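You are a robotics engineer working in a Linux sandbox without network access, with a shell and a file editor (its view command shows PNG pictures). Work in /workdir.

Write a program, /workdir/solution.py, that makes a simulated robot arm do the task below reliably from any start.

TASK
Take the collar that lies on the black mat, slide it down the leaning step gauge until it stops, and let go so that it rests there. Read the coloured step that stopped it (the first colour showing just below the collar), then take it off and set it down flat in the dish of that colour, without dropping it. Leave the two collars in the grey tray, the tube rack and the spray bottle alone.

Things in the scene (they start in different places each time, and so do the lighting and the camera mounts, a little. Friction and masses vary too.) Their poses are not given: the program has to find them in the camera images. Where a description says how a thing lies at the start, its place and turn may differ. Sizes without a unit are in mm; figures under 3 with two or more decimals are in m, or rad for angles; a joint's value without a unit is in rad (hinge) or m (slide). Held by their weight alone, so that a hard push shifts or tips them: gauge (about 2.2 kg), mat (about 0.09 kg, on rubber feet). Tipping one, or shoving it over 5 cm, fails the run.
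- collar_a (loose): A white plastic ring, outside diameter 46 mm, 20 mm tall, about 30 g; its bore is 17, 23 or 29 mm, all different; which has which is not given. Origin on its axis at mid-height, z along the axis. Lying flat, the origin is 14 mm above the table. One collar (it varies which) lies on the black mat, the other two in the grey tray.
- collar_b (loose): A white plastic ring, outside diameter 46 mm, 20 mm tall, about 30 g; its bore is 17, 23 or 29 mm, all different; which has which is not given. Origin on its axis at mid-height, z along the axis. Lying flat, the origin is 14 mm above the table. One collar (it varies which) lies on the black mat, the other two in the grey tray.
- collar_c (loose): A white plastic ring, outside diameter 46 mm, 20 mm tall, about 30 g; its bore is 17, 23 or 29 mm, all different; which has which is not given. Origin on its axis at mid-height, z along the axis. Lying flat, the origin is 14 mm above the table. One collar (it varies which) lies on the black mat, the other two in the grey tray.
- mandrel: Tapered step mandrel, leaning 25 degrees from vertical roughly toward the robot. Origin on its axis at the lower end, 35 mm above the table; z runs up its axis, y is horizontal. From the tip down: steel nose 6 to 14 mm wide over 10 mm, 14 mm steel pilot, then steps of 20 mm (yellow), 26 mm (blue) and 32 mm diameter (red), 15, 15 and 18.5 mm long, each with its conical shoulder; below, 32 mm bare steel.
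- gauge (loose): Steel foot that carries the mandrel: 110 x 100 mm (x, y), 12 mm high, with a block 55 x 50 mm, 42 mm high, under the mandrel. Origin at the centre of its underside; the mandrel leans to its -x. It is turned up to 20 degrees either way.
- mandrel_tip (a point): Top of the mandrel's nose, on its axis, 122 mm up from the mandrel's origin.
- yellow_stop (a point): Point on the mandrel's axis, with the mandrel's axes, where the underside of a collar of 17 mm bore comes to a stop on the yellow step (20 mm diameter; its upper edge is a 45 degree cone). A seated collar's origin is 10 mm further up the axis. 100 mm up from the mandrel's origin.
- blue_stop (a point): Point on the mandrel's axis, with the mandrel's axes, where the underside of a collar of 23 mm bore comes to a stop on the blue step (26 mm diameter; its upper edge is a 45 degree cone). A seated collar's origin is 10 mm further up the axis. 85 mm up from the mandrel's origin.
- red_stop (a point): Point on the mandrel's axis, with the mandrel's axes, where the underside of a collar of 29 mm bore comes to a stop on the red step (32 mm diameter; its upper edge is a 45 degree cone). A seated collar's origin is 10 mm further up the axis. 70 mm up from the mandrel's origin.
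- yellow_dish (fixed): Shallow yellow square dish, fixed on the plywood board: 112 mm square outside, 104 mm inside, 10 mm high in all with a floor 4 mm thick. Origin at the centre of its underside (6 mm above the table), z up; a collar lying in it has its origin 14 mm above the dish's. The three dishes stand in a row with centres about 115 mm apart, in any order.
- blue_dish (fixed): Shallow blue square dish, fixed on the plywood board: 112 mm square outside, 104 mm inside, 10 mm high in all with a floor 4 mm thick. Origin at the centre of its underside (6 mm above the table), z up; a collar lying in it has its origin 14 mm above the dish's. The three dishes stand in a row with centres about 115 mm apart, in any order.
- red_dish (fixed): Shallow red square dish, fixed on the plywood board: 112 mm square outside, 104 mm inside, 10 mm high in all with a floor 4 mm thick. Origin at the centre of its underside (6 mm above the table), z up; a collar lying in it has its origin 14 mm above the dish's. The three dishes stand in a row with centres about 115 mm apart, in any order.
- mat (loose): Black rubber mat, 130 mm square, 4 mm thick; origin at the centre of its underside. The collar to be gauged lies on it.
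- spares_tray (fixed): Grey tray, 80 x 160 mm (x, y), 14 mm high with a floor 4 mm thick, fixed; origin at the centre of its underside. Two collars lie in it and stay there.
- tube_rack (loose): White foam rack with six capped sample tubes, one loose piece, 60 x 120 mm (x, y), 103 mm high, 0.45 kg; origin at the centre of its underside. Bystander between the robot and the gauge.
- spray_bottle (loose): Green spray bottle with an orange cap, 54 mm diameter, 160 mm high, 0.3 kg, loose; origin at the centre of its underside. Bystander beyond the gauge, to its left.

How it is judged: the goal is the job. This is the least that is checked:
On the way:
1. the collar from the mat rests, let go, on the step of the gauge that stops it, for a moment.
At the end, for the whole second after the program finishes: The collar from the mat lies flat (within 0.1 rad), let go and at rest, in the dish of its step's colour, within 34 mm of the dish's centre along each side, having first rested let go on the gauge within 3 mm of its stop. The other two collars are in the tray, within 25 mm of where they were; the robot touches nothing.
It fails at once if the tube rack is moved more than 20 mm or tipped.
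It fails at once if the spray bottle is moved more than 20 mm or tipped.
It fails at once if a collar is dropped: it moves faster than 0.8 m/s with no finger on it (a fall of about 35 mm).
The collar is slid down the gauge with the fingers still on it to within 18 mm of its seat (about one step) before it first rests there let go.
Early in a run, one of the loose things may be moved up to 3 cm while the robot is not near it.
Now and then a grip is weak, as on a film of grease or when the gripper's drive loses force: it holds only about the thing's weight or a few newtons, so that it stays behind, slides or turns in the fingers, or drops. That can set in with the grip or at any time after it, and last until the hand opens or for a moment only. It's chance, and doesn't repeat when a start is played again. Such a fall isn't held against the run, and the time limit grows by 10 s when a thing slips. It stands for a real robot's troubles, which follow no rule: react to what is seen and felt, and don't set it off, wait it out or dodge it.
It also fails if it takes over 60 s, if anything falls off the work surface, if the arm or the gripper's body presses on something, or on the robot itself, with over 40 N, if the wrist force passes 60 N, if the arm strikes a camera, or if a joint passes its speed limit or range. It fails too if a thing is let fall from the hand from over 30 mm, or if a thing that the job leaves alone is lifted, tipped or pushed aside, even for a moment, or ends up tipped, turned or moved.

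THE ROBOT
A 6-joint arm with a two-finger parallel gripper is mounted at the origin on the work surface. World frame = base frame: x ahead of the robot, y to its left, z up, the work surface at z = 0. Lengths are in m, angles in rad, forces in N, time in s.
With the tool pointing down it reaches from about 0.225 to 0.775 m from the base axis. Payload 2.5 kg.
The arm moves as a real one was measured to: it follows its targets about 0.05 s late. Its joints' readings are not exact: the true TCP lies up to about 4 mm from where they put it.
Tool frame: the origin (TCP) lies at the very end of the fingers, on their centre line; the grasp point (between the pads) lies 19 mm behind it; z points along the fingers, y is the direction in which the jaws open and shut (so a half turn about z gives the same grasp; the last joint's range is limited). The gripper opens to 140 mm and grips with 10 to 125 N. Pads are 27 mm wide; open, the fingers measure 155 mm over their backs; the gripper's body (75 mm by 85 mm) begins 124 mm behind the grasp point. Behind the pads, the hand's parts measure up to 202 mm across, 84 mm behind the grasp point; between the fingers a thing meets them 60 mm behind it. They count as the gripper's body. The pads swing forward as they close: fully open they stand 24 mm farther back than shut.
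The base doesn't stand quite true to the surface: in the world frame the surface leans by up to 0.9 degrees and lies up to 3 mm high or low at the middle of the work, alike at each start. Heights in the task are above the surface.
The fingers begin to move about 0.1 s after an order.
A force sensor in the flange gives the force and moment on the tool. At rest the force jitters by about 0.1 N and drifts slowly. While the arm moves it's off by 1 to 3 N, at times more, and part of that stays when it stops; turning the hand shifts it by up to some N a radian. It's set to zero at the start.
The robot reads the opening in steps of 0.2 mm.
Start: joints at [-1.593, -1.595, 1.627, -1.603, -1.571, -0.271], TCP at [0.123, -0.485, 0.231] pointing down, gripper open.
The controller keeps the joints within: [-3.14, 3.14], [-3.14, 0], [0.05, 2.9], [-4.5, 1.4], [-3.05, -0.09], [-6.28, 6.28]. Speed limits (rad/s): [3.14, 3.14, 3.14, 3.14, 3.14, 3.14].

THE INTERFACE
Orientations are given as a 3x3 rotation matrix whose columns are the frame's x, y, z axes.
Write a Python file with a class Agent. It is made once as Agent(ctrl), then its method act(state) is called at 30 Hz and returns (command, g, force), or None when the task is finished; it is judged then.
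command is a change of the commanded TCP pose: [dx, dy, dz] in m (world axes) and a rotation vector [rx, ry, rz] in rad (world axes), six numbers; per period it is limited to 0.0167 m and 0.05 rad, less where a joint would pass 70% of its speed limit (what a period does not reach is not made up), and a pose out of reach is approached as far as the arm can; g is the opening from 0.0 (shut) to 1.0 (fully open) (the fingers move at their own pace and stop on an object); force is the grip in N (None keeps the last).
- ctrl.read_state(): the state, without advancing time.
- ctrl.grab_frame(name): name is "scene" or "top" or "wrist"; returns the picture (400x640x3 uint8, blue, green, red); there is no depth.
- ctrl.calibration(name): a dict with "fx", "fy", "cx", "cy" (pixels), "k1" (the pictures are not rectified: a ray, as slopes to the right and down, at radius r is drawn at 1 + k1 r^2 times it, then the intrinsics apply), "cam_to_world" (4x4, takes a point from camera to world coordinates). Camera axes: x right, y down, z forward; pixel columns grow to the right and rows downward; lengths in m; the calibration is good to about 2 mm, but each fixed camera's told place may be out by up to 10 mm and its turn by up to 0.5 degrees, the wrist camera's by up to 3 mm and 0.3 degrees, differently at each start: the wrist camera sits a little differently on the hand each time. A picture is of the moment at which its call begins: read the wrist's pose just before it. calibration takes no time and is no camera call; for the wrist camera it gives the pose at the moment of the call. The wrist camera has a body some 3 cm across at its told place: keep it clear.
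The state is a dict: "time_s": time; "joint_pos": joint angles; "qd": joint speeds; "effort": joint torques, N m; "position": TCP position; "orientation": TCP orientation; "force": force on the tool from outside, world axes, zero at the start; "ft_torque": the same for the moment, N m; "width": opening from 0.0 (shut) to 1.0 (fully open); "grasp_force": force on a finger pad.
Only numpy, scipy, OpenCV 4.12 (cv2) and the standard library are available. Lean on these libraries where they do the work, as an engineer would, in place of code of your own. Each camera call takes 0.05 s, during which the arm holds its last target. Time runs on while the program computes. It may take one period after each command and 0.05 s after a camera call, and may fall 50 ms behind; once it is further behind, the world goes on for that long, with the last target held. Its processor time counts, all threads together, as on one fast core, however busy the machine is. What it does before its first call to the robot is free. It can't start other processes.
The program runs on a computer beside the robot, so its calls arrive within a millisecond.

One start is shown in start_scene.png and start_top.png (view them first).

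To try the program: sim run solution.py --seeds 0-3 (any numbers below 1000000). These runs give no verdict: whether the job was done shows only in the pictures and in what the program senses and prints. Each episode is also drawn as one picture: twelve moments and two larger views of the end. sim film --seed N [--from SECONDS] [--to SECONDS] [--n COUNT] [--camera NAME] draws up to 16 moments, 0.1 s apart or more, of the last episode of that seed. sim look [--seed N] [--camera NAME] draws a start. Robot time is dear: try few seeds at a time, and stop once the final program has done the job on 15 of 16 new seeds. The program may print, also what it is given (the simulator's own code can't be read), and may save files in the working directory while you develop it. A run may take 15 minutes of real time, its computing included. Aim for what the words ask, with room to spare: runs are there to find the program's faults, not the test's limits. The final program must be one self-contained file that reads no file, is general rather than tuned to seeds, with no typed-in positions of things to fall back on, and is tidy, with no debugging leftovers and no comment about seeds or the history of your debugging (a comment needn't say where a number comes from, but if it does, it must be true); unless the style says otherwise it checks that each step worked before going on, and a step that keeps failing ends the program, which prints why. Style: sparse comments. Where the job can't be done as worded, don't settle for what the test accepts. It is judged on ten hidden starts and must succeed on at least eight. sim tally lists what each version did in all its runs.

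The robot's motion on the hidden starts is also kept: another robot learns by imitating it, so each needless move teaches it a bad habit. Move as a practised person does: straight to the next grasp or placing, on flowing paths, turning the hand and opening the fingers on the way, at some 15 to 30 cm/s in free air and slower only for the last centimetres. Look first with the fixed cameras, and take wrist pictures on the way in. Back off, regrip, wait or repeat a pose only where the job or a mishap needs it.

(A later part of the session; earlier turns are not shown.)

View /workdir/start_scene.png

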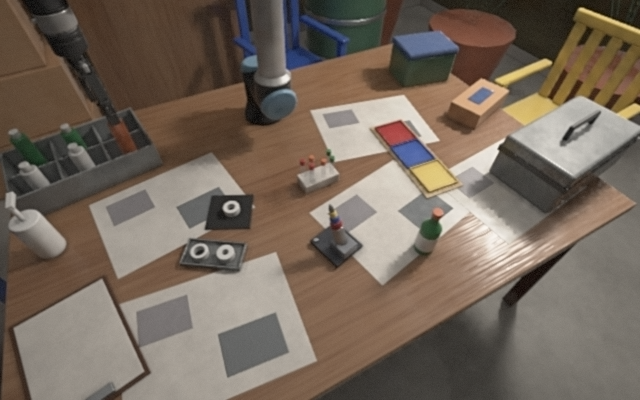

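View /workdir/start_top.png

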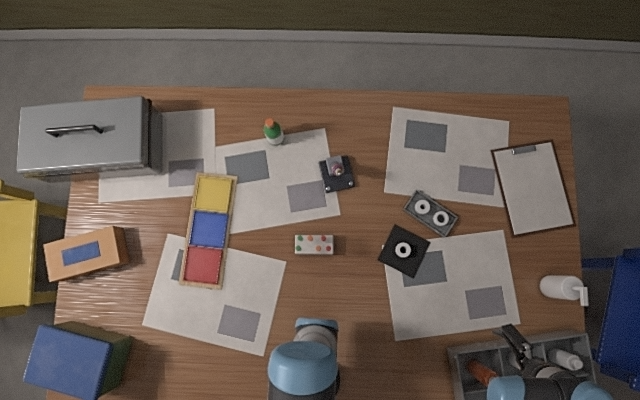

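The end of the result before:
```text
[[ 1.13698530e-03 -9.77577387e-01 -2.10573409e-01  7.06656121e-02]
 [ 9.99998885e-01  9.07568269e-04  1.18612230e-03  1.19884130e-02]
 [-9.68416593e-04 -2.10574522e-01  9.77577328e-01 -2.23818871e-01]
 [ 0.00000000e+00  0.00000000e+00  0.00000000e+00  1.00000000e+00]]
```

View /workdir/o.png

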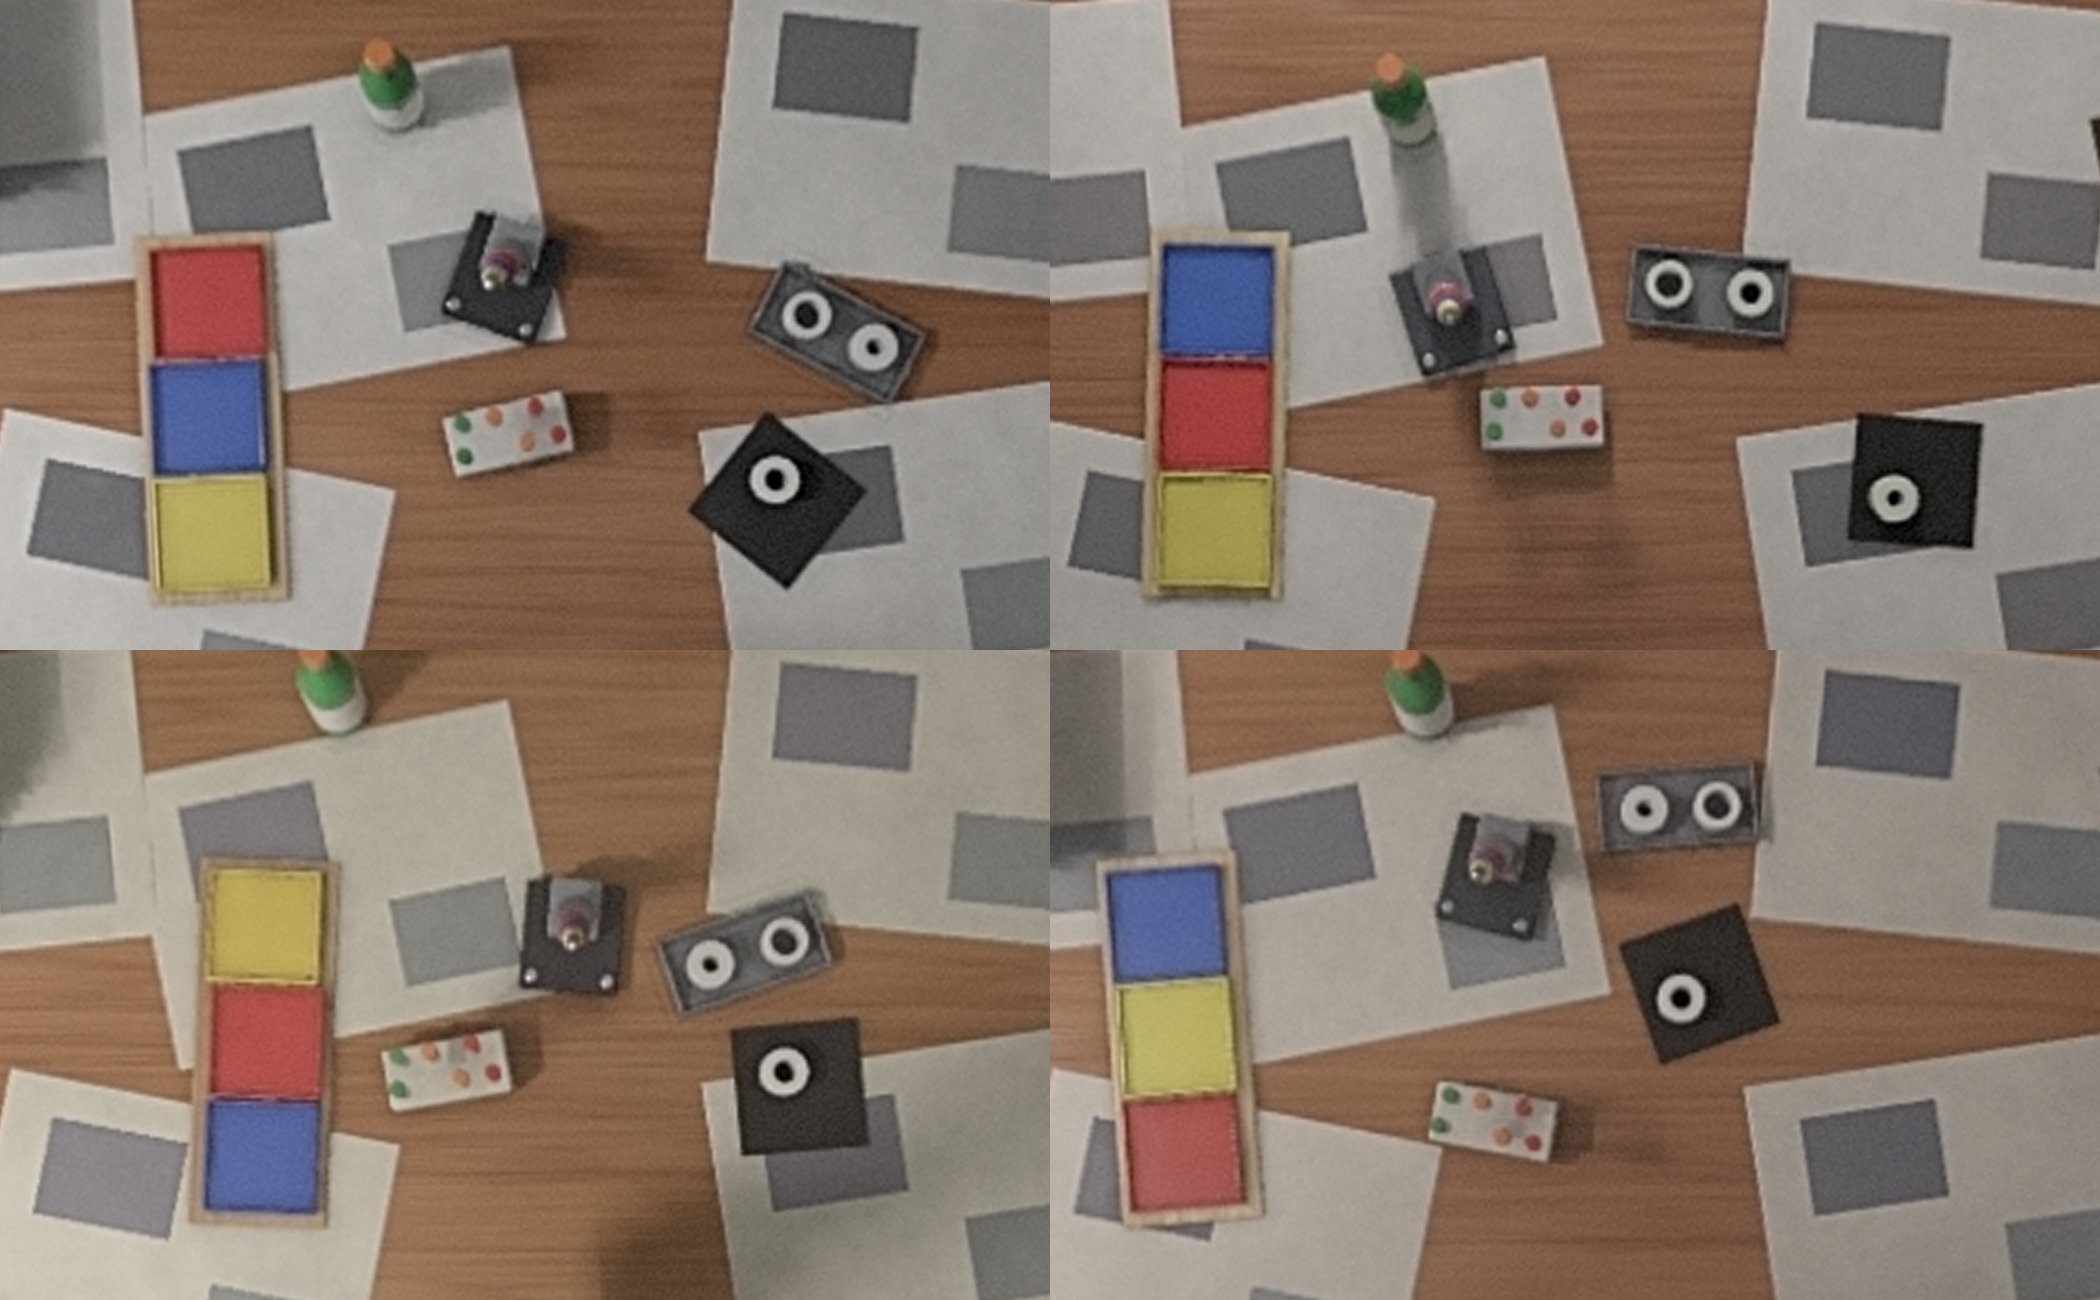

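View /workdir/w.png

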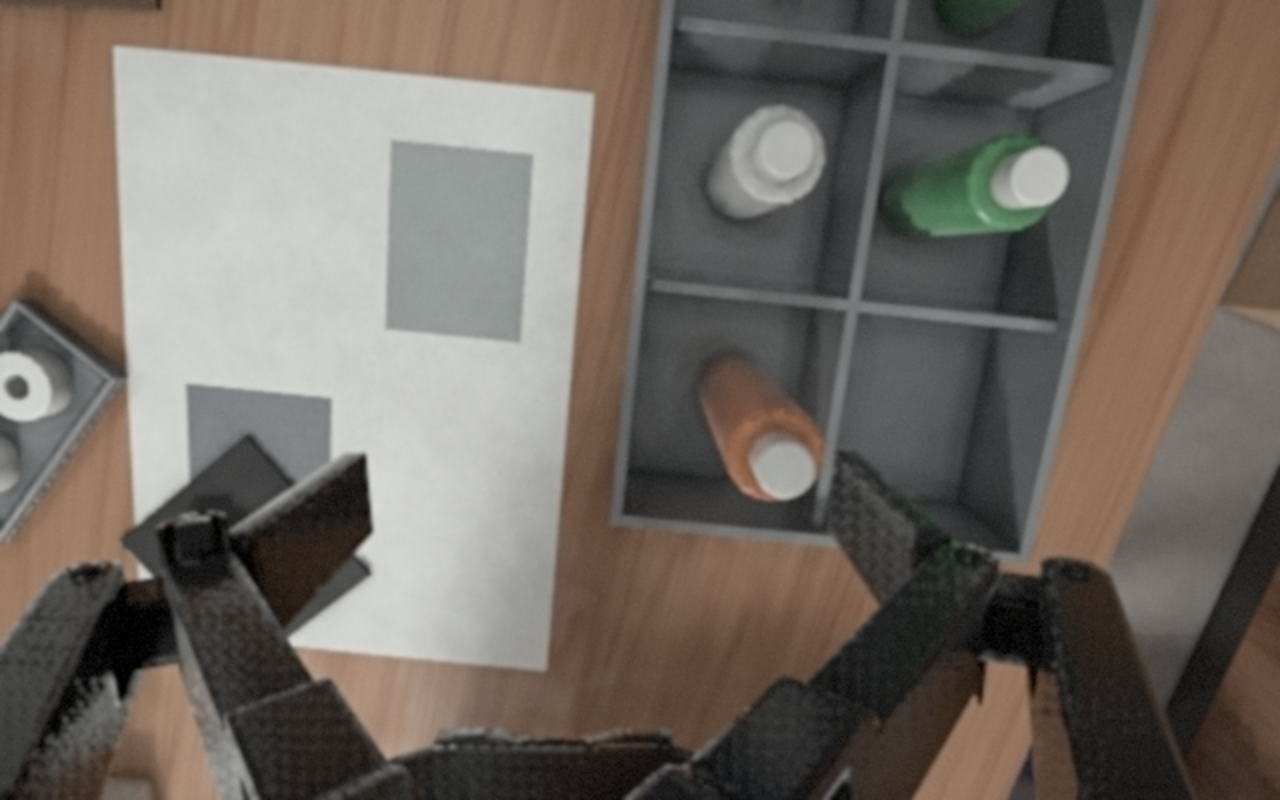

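```bash
cd /workdir; cat > z2.py <<'E'
exec(open('z.py').read().split('o=[')[0])
c=[(338,205),(348,218),(360,242),(314,238),(357,183),(390,207),(316,217),(368,207),(366,228),(352,245),(298,220),(362,210)]
o=[cv2.resize(S[k][1]['scene'][1][y-40:y+40,x-40:x+40],None,fx=5,fy=5,interpolation=cv2.INTER_CUBIC) for k,(x,y) in enumerate(c)]
cv2.imwrite('o.png',np.vstack([np.hstack(o[i:i+4]) for i in (0,4,8)]))
E
python3 z2.py
```

View /workdir/o.png

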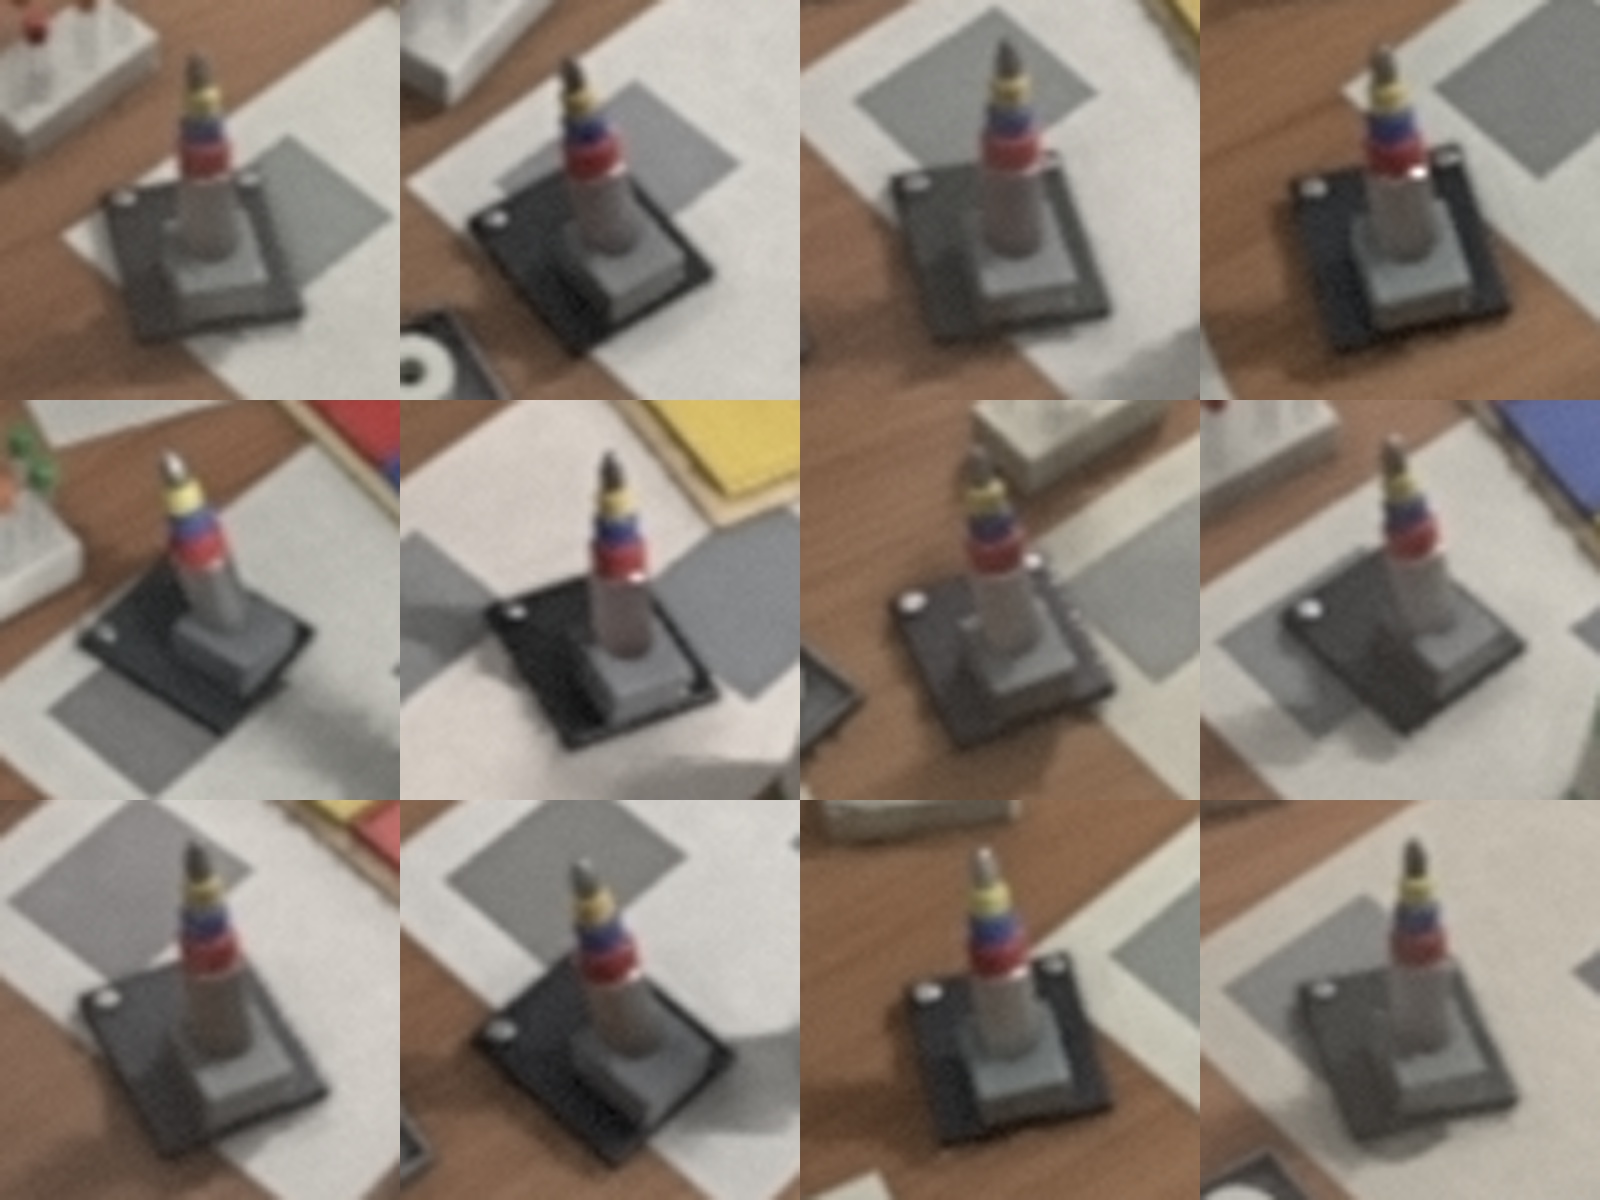

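```bash
cd /workdir; cat > p1.py <<'E'
import cv2
import numpy as np
from scipy.interpolate import BSpline
from scipy.optimize import least_squares
from scipy.spatial.transform import Rotation

cv2.setNumThreads(1)

UP = np.array([0.0, 0.0, 1.0])
LEAN = np.radians(25)
COLLAR_R, COLLAR_H = 0.023, 0.020
MANDREL_FOOT = np.array([0.020, 0.0, 0.035])
TIP = 0.122
# colour: bore that it stops, step radius, place of the stop along the mandrel
STEPS = {"yellow": (0.017, 0.010, 0.100), "blue": (0.023, 0.013, 0.085), "red": (0.029, 0.016, 0.070)}
REACH = (0.225, 0.775)


class Failure(Exception):
    pass


def unit(v):
    return v / np.linalg.norm(v, axis=-1, keepdims=True)


def rot(v):
    return Rotation.from_rotvec(v).as_matrix()


def rotvec(m):
    return Rotation.from_matrix(m).as_rotvec()


class View:
    """A picture with its camera model."""

    def __init__(self, cal, image):
        self.image = image.astype(np.float32)
        self.f = np.array([cal["fx"], cal["fy"]])
        self.c = np.array([cal["cx"], cal["cy"]])
        self.k1 = cal["k1"]
        pose = np.array(cal["cam_to_world"])
        self.R, self.eye = pose[:3, :3], pose[:3, 3]

    def project(self, points):
        p = (points - self.eye) @ self.R
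        s = np.clip(p[..., :2] / np.maximum(p[..., 2:], 1e-3), -1.5, 1.5)
        return s * (1 + self.k1 * (s[..., :1] ** 2 + s[..., 1:] ** 2)) * self.f + self.c

    def pixels(self, uv, image=None):
        image = self.image if image is None else image
        flat = uv.reshape(-1, uv.shape[-2], 2).astype(np.float32)
        out = cv2.remap(image, flat, None, cv2.INTER_LINEAR)
        return out.reshape(uv.shape[:-1] + image.shape[2:])

    def sample(self, points, image=None):
        return self.pixels(self.project(points), image)

    def grey(self):
        return cv2.cvtColor(self.image, cv2.COLOR_BGR2GRAY)


def tint(bgr, colour):
    """How strongly pixels show a step colour; about zero or less for grey and wood."""
    b, g, r = bgr[..., 0], bgr[..., 1], bgr[..., 2]
    lead = {"yellow": g - b - 1.5 * np.abs(r - g), "blue": b - np.maximum(g, r),
            "red": r - g - 2 * np.abs(g - b)}[colour]
    return lead / (np.maximum(np.maximum(b, g), r) + 20)


def grid(lo, hi, z, step):
    x, y = np.meshgrid(np.arange(lo[0], hi[0], step), np.arange(lo[1], hi[1], step), indexing="ij")
    return np.stack([x, y, np.full_like(x, z)], -1)


def workspace(z, step):
    points = grid((0.1, -0.65), (0.85, 0.65), z, step)
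    radius = np.hypot(points[..., 0], points[..., 1])
    return points, (radius > REACH[0]) & (radius < REACH[1])


def peak(score):
    return np.unravel_index(np.argmax(score), score.shape)


def annulus(r0, r1, step):
    n = int(np.ceil(r1 / step))
    r = step * np.hypot(*np.mgrid[-n:n + 1, -n:n + 1])
    k = ((r >= r0) & (r <= r1)).astype(np.float32)
    return k / k.sum()


def find_dishes(top):
    step = 0.004
    points, reachable = workspace(0.012, step)
    flat = top.sample(points)
    maps, scores = {}, {}
    for colour in STEPS:
        maps[colour] = (tint(flat, colour) > 0.12).astype(np.float32)
        inner, outer = (cv2.blur(maps[colour], (n, n)) for n in (27, 45))
        scores[colour] = (2 * inner - outer * (45 / 27) ** 2) * reachable
    near = np.ones((125, 125), np.uint8)
    row = np.min([cv2.dilate(s, near) for s in scores.values()], axis=0)
    dishes = {}
    for colour, score in scores.items():
        i, j = peak(score * row)
        if score[i, j] < 0.4:
            raise Failure(f"the {colour} dish is not in sight")
        window = np.s_[max(i - 18, 0):i + 19, max(j - 18, 0):j + 19]
        dishes[colour] = points[window][maps[colour][window] > 0].mean(0)
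    return dishes


def find_mat_collar(top):
    """The white ring with the darkest wide surround."""
    step = 0.003
    points, reachable = workspace(0.024, step)
    value = np.log(top.sample(points).max(-1) + 15)
    ring, bore, rim, around = (cv2.filter2D(value, -1, annulus(a, b, step))
                               for a, b in ((0.015, 0.020), (0, 0.006), (0.027, 0.033), (0.027, 0.052)))
    ringness = (ring - np.maximum(bore, rim)) * reachable
    found = np.argwhere((ringness == cv2.dilate(ringness.astype(np.float32), np.ones((11, 11)))) & (ringness > 0.35))
    return sorted([(ringness[i,j],ring[i, j] - around[i, j], points[i, j]) for i, j in found], key=lambda t: -t[1])


def mandrel_axis(yaw):
    return rot(UP * yaw) @ np.array([-np.sin(LEAN), 0.0, np.cos(LEAN)])


def on_mandrel(gauge, s):
    """The point s up the mandrel's axis, for a gauge pose (x, y, z, yaw)."""
    return gauge[:3] + rot(UP * gauge[3]) @ MANDREL_FOOT + np.multiply.outer(s, mandrel_axis(gauge[3]))


def find_gauge(scene, top):
    points, reachable = workspace(0.0, 0.004)
    score = np.inf
    for colour, (_, radius, stop) in STEPS.items():
        centre = points + on_mandrel(np.zeros(4), stop - 0.006)
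        seen = scene.sample(centre + radius * unit(scene.eye - centre))
        score = np.minimum(score, cv2.dilate(tint(seen, colour), np.ones((3, 3))))
    score = cv2.blur(score * reachable, (3, 3))
    rough = points[peak(score)]
    s2=score.copy();i,j=peak(score);s2[max(i-8,0):i+9,max(j-8,0):j+9]=0
    print('stack',score.max(),s2.max())
    step = 0.002
    points = grid(rough - 0.12, rough + 0.12, 0.012, step)
    value = np.log(top.sample(points).max(-1) + 15)
    cell = grid((-0.08, -0.08), (0.081, 0.081), 0, step)
    best = (-np.inf, None)
    for yaw in np.radians(np.arange(-30, 31, 2.5)):
        edge = (np.abs(cell @ rot(UP * yaw))[..., :2] - (0.055, 0.050)).max(-1)
        kernel = (np.sign(edge) * (np.abs(edge) < 0.007)).astype(np.float32)
        match = cv2.matchTemplate(value, kernel - kernel.sum() / np.abs(kernel).sum() * np.abs(kernel), cv2.TM_CCORR)
        i, j = peak(match)
        if match[i, j] > best[0]:
            best = match[i, j], np.array([*points[i + 40, j + 40, :2], 0.0, yaw])
    print(best[0],rough)
    return best[1]
E
cat > t1.py <<'E'
from p1 import *
import pickle,time
np.set_printoptions(precision=3,suppress=True)
o=[]
for k in range(12):
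    d=pickle.load(open(f'd/s{k}.pkl','rb'))[1]
    t0=time.time();top=View(*d['top']);sc=View(*d['scene'])
    D=find_dishes(top);t1=time.time();C=find_mat_collar(top);t2=time.time();G=find_gauge(sc,top);t3=time.time()
    print(k,G,np.degrees(G[3]),[(round(float(a),2),round(float(b),2)) for a,b,c in C],np.array([t1-t0,t2-t1,t3-t2]))
    im=d['top'][1].copy()
    for p in list(D.values())+[C[0][2]]: cv2.circle(im,tuple(top.project(p).round().astype(int)),2,(0,255,0),-1)
    c=np.array([[55,50,12],[55,-50,12],[-55,-50,12],[-55,50,12]])*.001@rot(UP*G[3]).T+G[:3]
    cv2.polylines(im,[top.project(c).round().astype(int)],True,(0,255,0))
    o.append(cv2.resize(im[110:310,160:480],None,fx=2,fy=2))
cv2.imwrite('o.png',np.vstack([np.hstack(o[i:i+3]) for i in range(0,12,3)]))
E
python3 t1.py
```

View /workdir/o.png

```text
stack 0.07227162 0.051248513
380.70828 [0.568 0.006 0.   ]
0 [ 0.572 -0.004  0.    -0.349] -20.0 [(1.67, 1.4), (0.91, 0.76), (0.82, 0.69), (0.54, 0.57)] [0.009 0.021 0.036]
stack 0.056641296 0.015270912
380.33597 [ 0.616 -0.002  0.   ]
1 [ 0.61  -0.008  0.     0.044] 2.5 [(1.69, 1.44), (0.89, 0.72), (0.73, 0.57)] [0.008 0.02  0.034]
stack 0.09418029 0.0031457322
390.1091 [0.664 0.01  0.   ]
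2 [ 0.662  0.     0.    -0.305] -17.5 [(1.67, 1.27), (0.9, 0.67), (0.89, 0.66)] [0.007 0.019 0.034]
stack 0.13478702 0.020299586
342.2083 [ 0.624 -0.082  0.   ]
3 [ 0.628 -0.092  0.    -0.305] -17.5 [(1.37, 1.07), (0.91, 0.72), (0.88, 0.68)] [0.006 0.019 0.033]
stack 0.18868646 0.005596488
331.0536 [0.56  0.074 0.   ]
4 [0.538 0.096 0.    0.305] 17.5 [(1.65, 1.36), (0.93, 0.65), (0.88, 0.64)] [0.005 0.019 0.032]
stack 0.09316868 0.00022557662
406.97992 [0.656 0.134 0.   ]
5 [ 0.652  0.132  0.    -0.175] -10.0 [(1.7, 1.44), (0.92, 0.71), (0.89, 0.65), (0.35, 0.33), (0.41, 0.28)] [0.006 0.019 0.032]
stack 0.047190547 0.018346066
247.67273 [ 0.568 -0.07   0.   ]
6 [ 0.562 -0.072  0.    -0.087] -5.0 [(1.26, 1.09), (0.69, 0.58), (0.67, 0.54)] [0.006 0.019 0.034]
stack 0.072256535 0.008173751
463.13992 [0.608 0.07  0.   ]
7 [0.588 0.072 0.    0.175] 10.0 [(1.65, 1.26), (0.86, 0.66), (0.78, 0.65)] [0.005 0.019 0.033]
stack 0.09977723 0.0030498106
426.02252 [0.684 0.018 0.   ]
8 [ 0.682  0.008  0.    -0.175] -10.0 [(1.73, 1.45), (0.92, 0.75), (0.88, 0.73)] [0.006 0.019 0.032]
stack 0.06339154 0.014142453
388.3916 [ 0.684 -0.006  0.   ]
9 [ 0.692 -0.004  0.     0.175] 10.0 [(1.55, 1.14), (0.72, 0.65), (0.82, 0.6), (0.4, 0.38), (0.4, 0.29)] [0.005 0.018 0.033]
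stack 0.21067321 0.03719072
282.49167 [ 0.568 -0.11   0.   ]
10 [ 0.55  -0.106  0.    -0.349] -20.0 [(1.68, 1.43), (0.9, 0.72), (0.86, 0.66)] [0.006 0.019 0.034]
stack 0.107652396 0.0024203667
318.1216 [0.636 0.062 0.   ]
11 [ 0.624  0.054  0.    -0.262] -14.999999999999998 [(1.32, 1.1), (0.7, 0.6), (0.74, 0.58), (0.37, 0.23)] [0.005 0.017 0.032]
```

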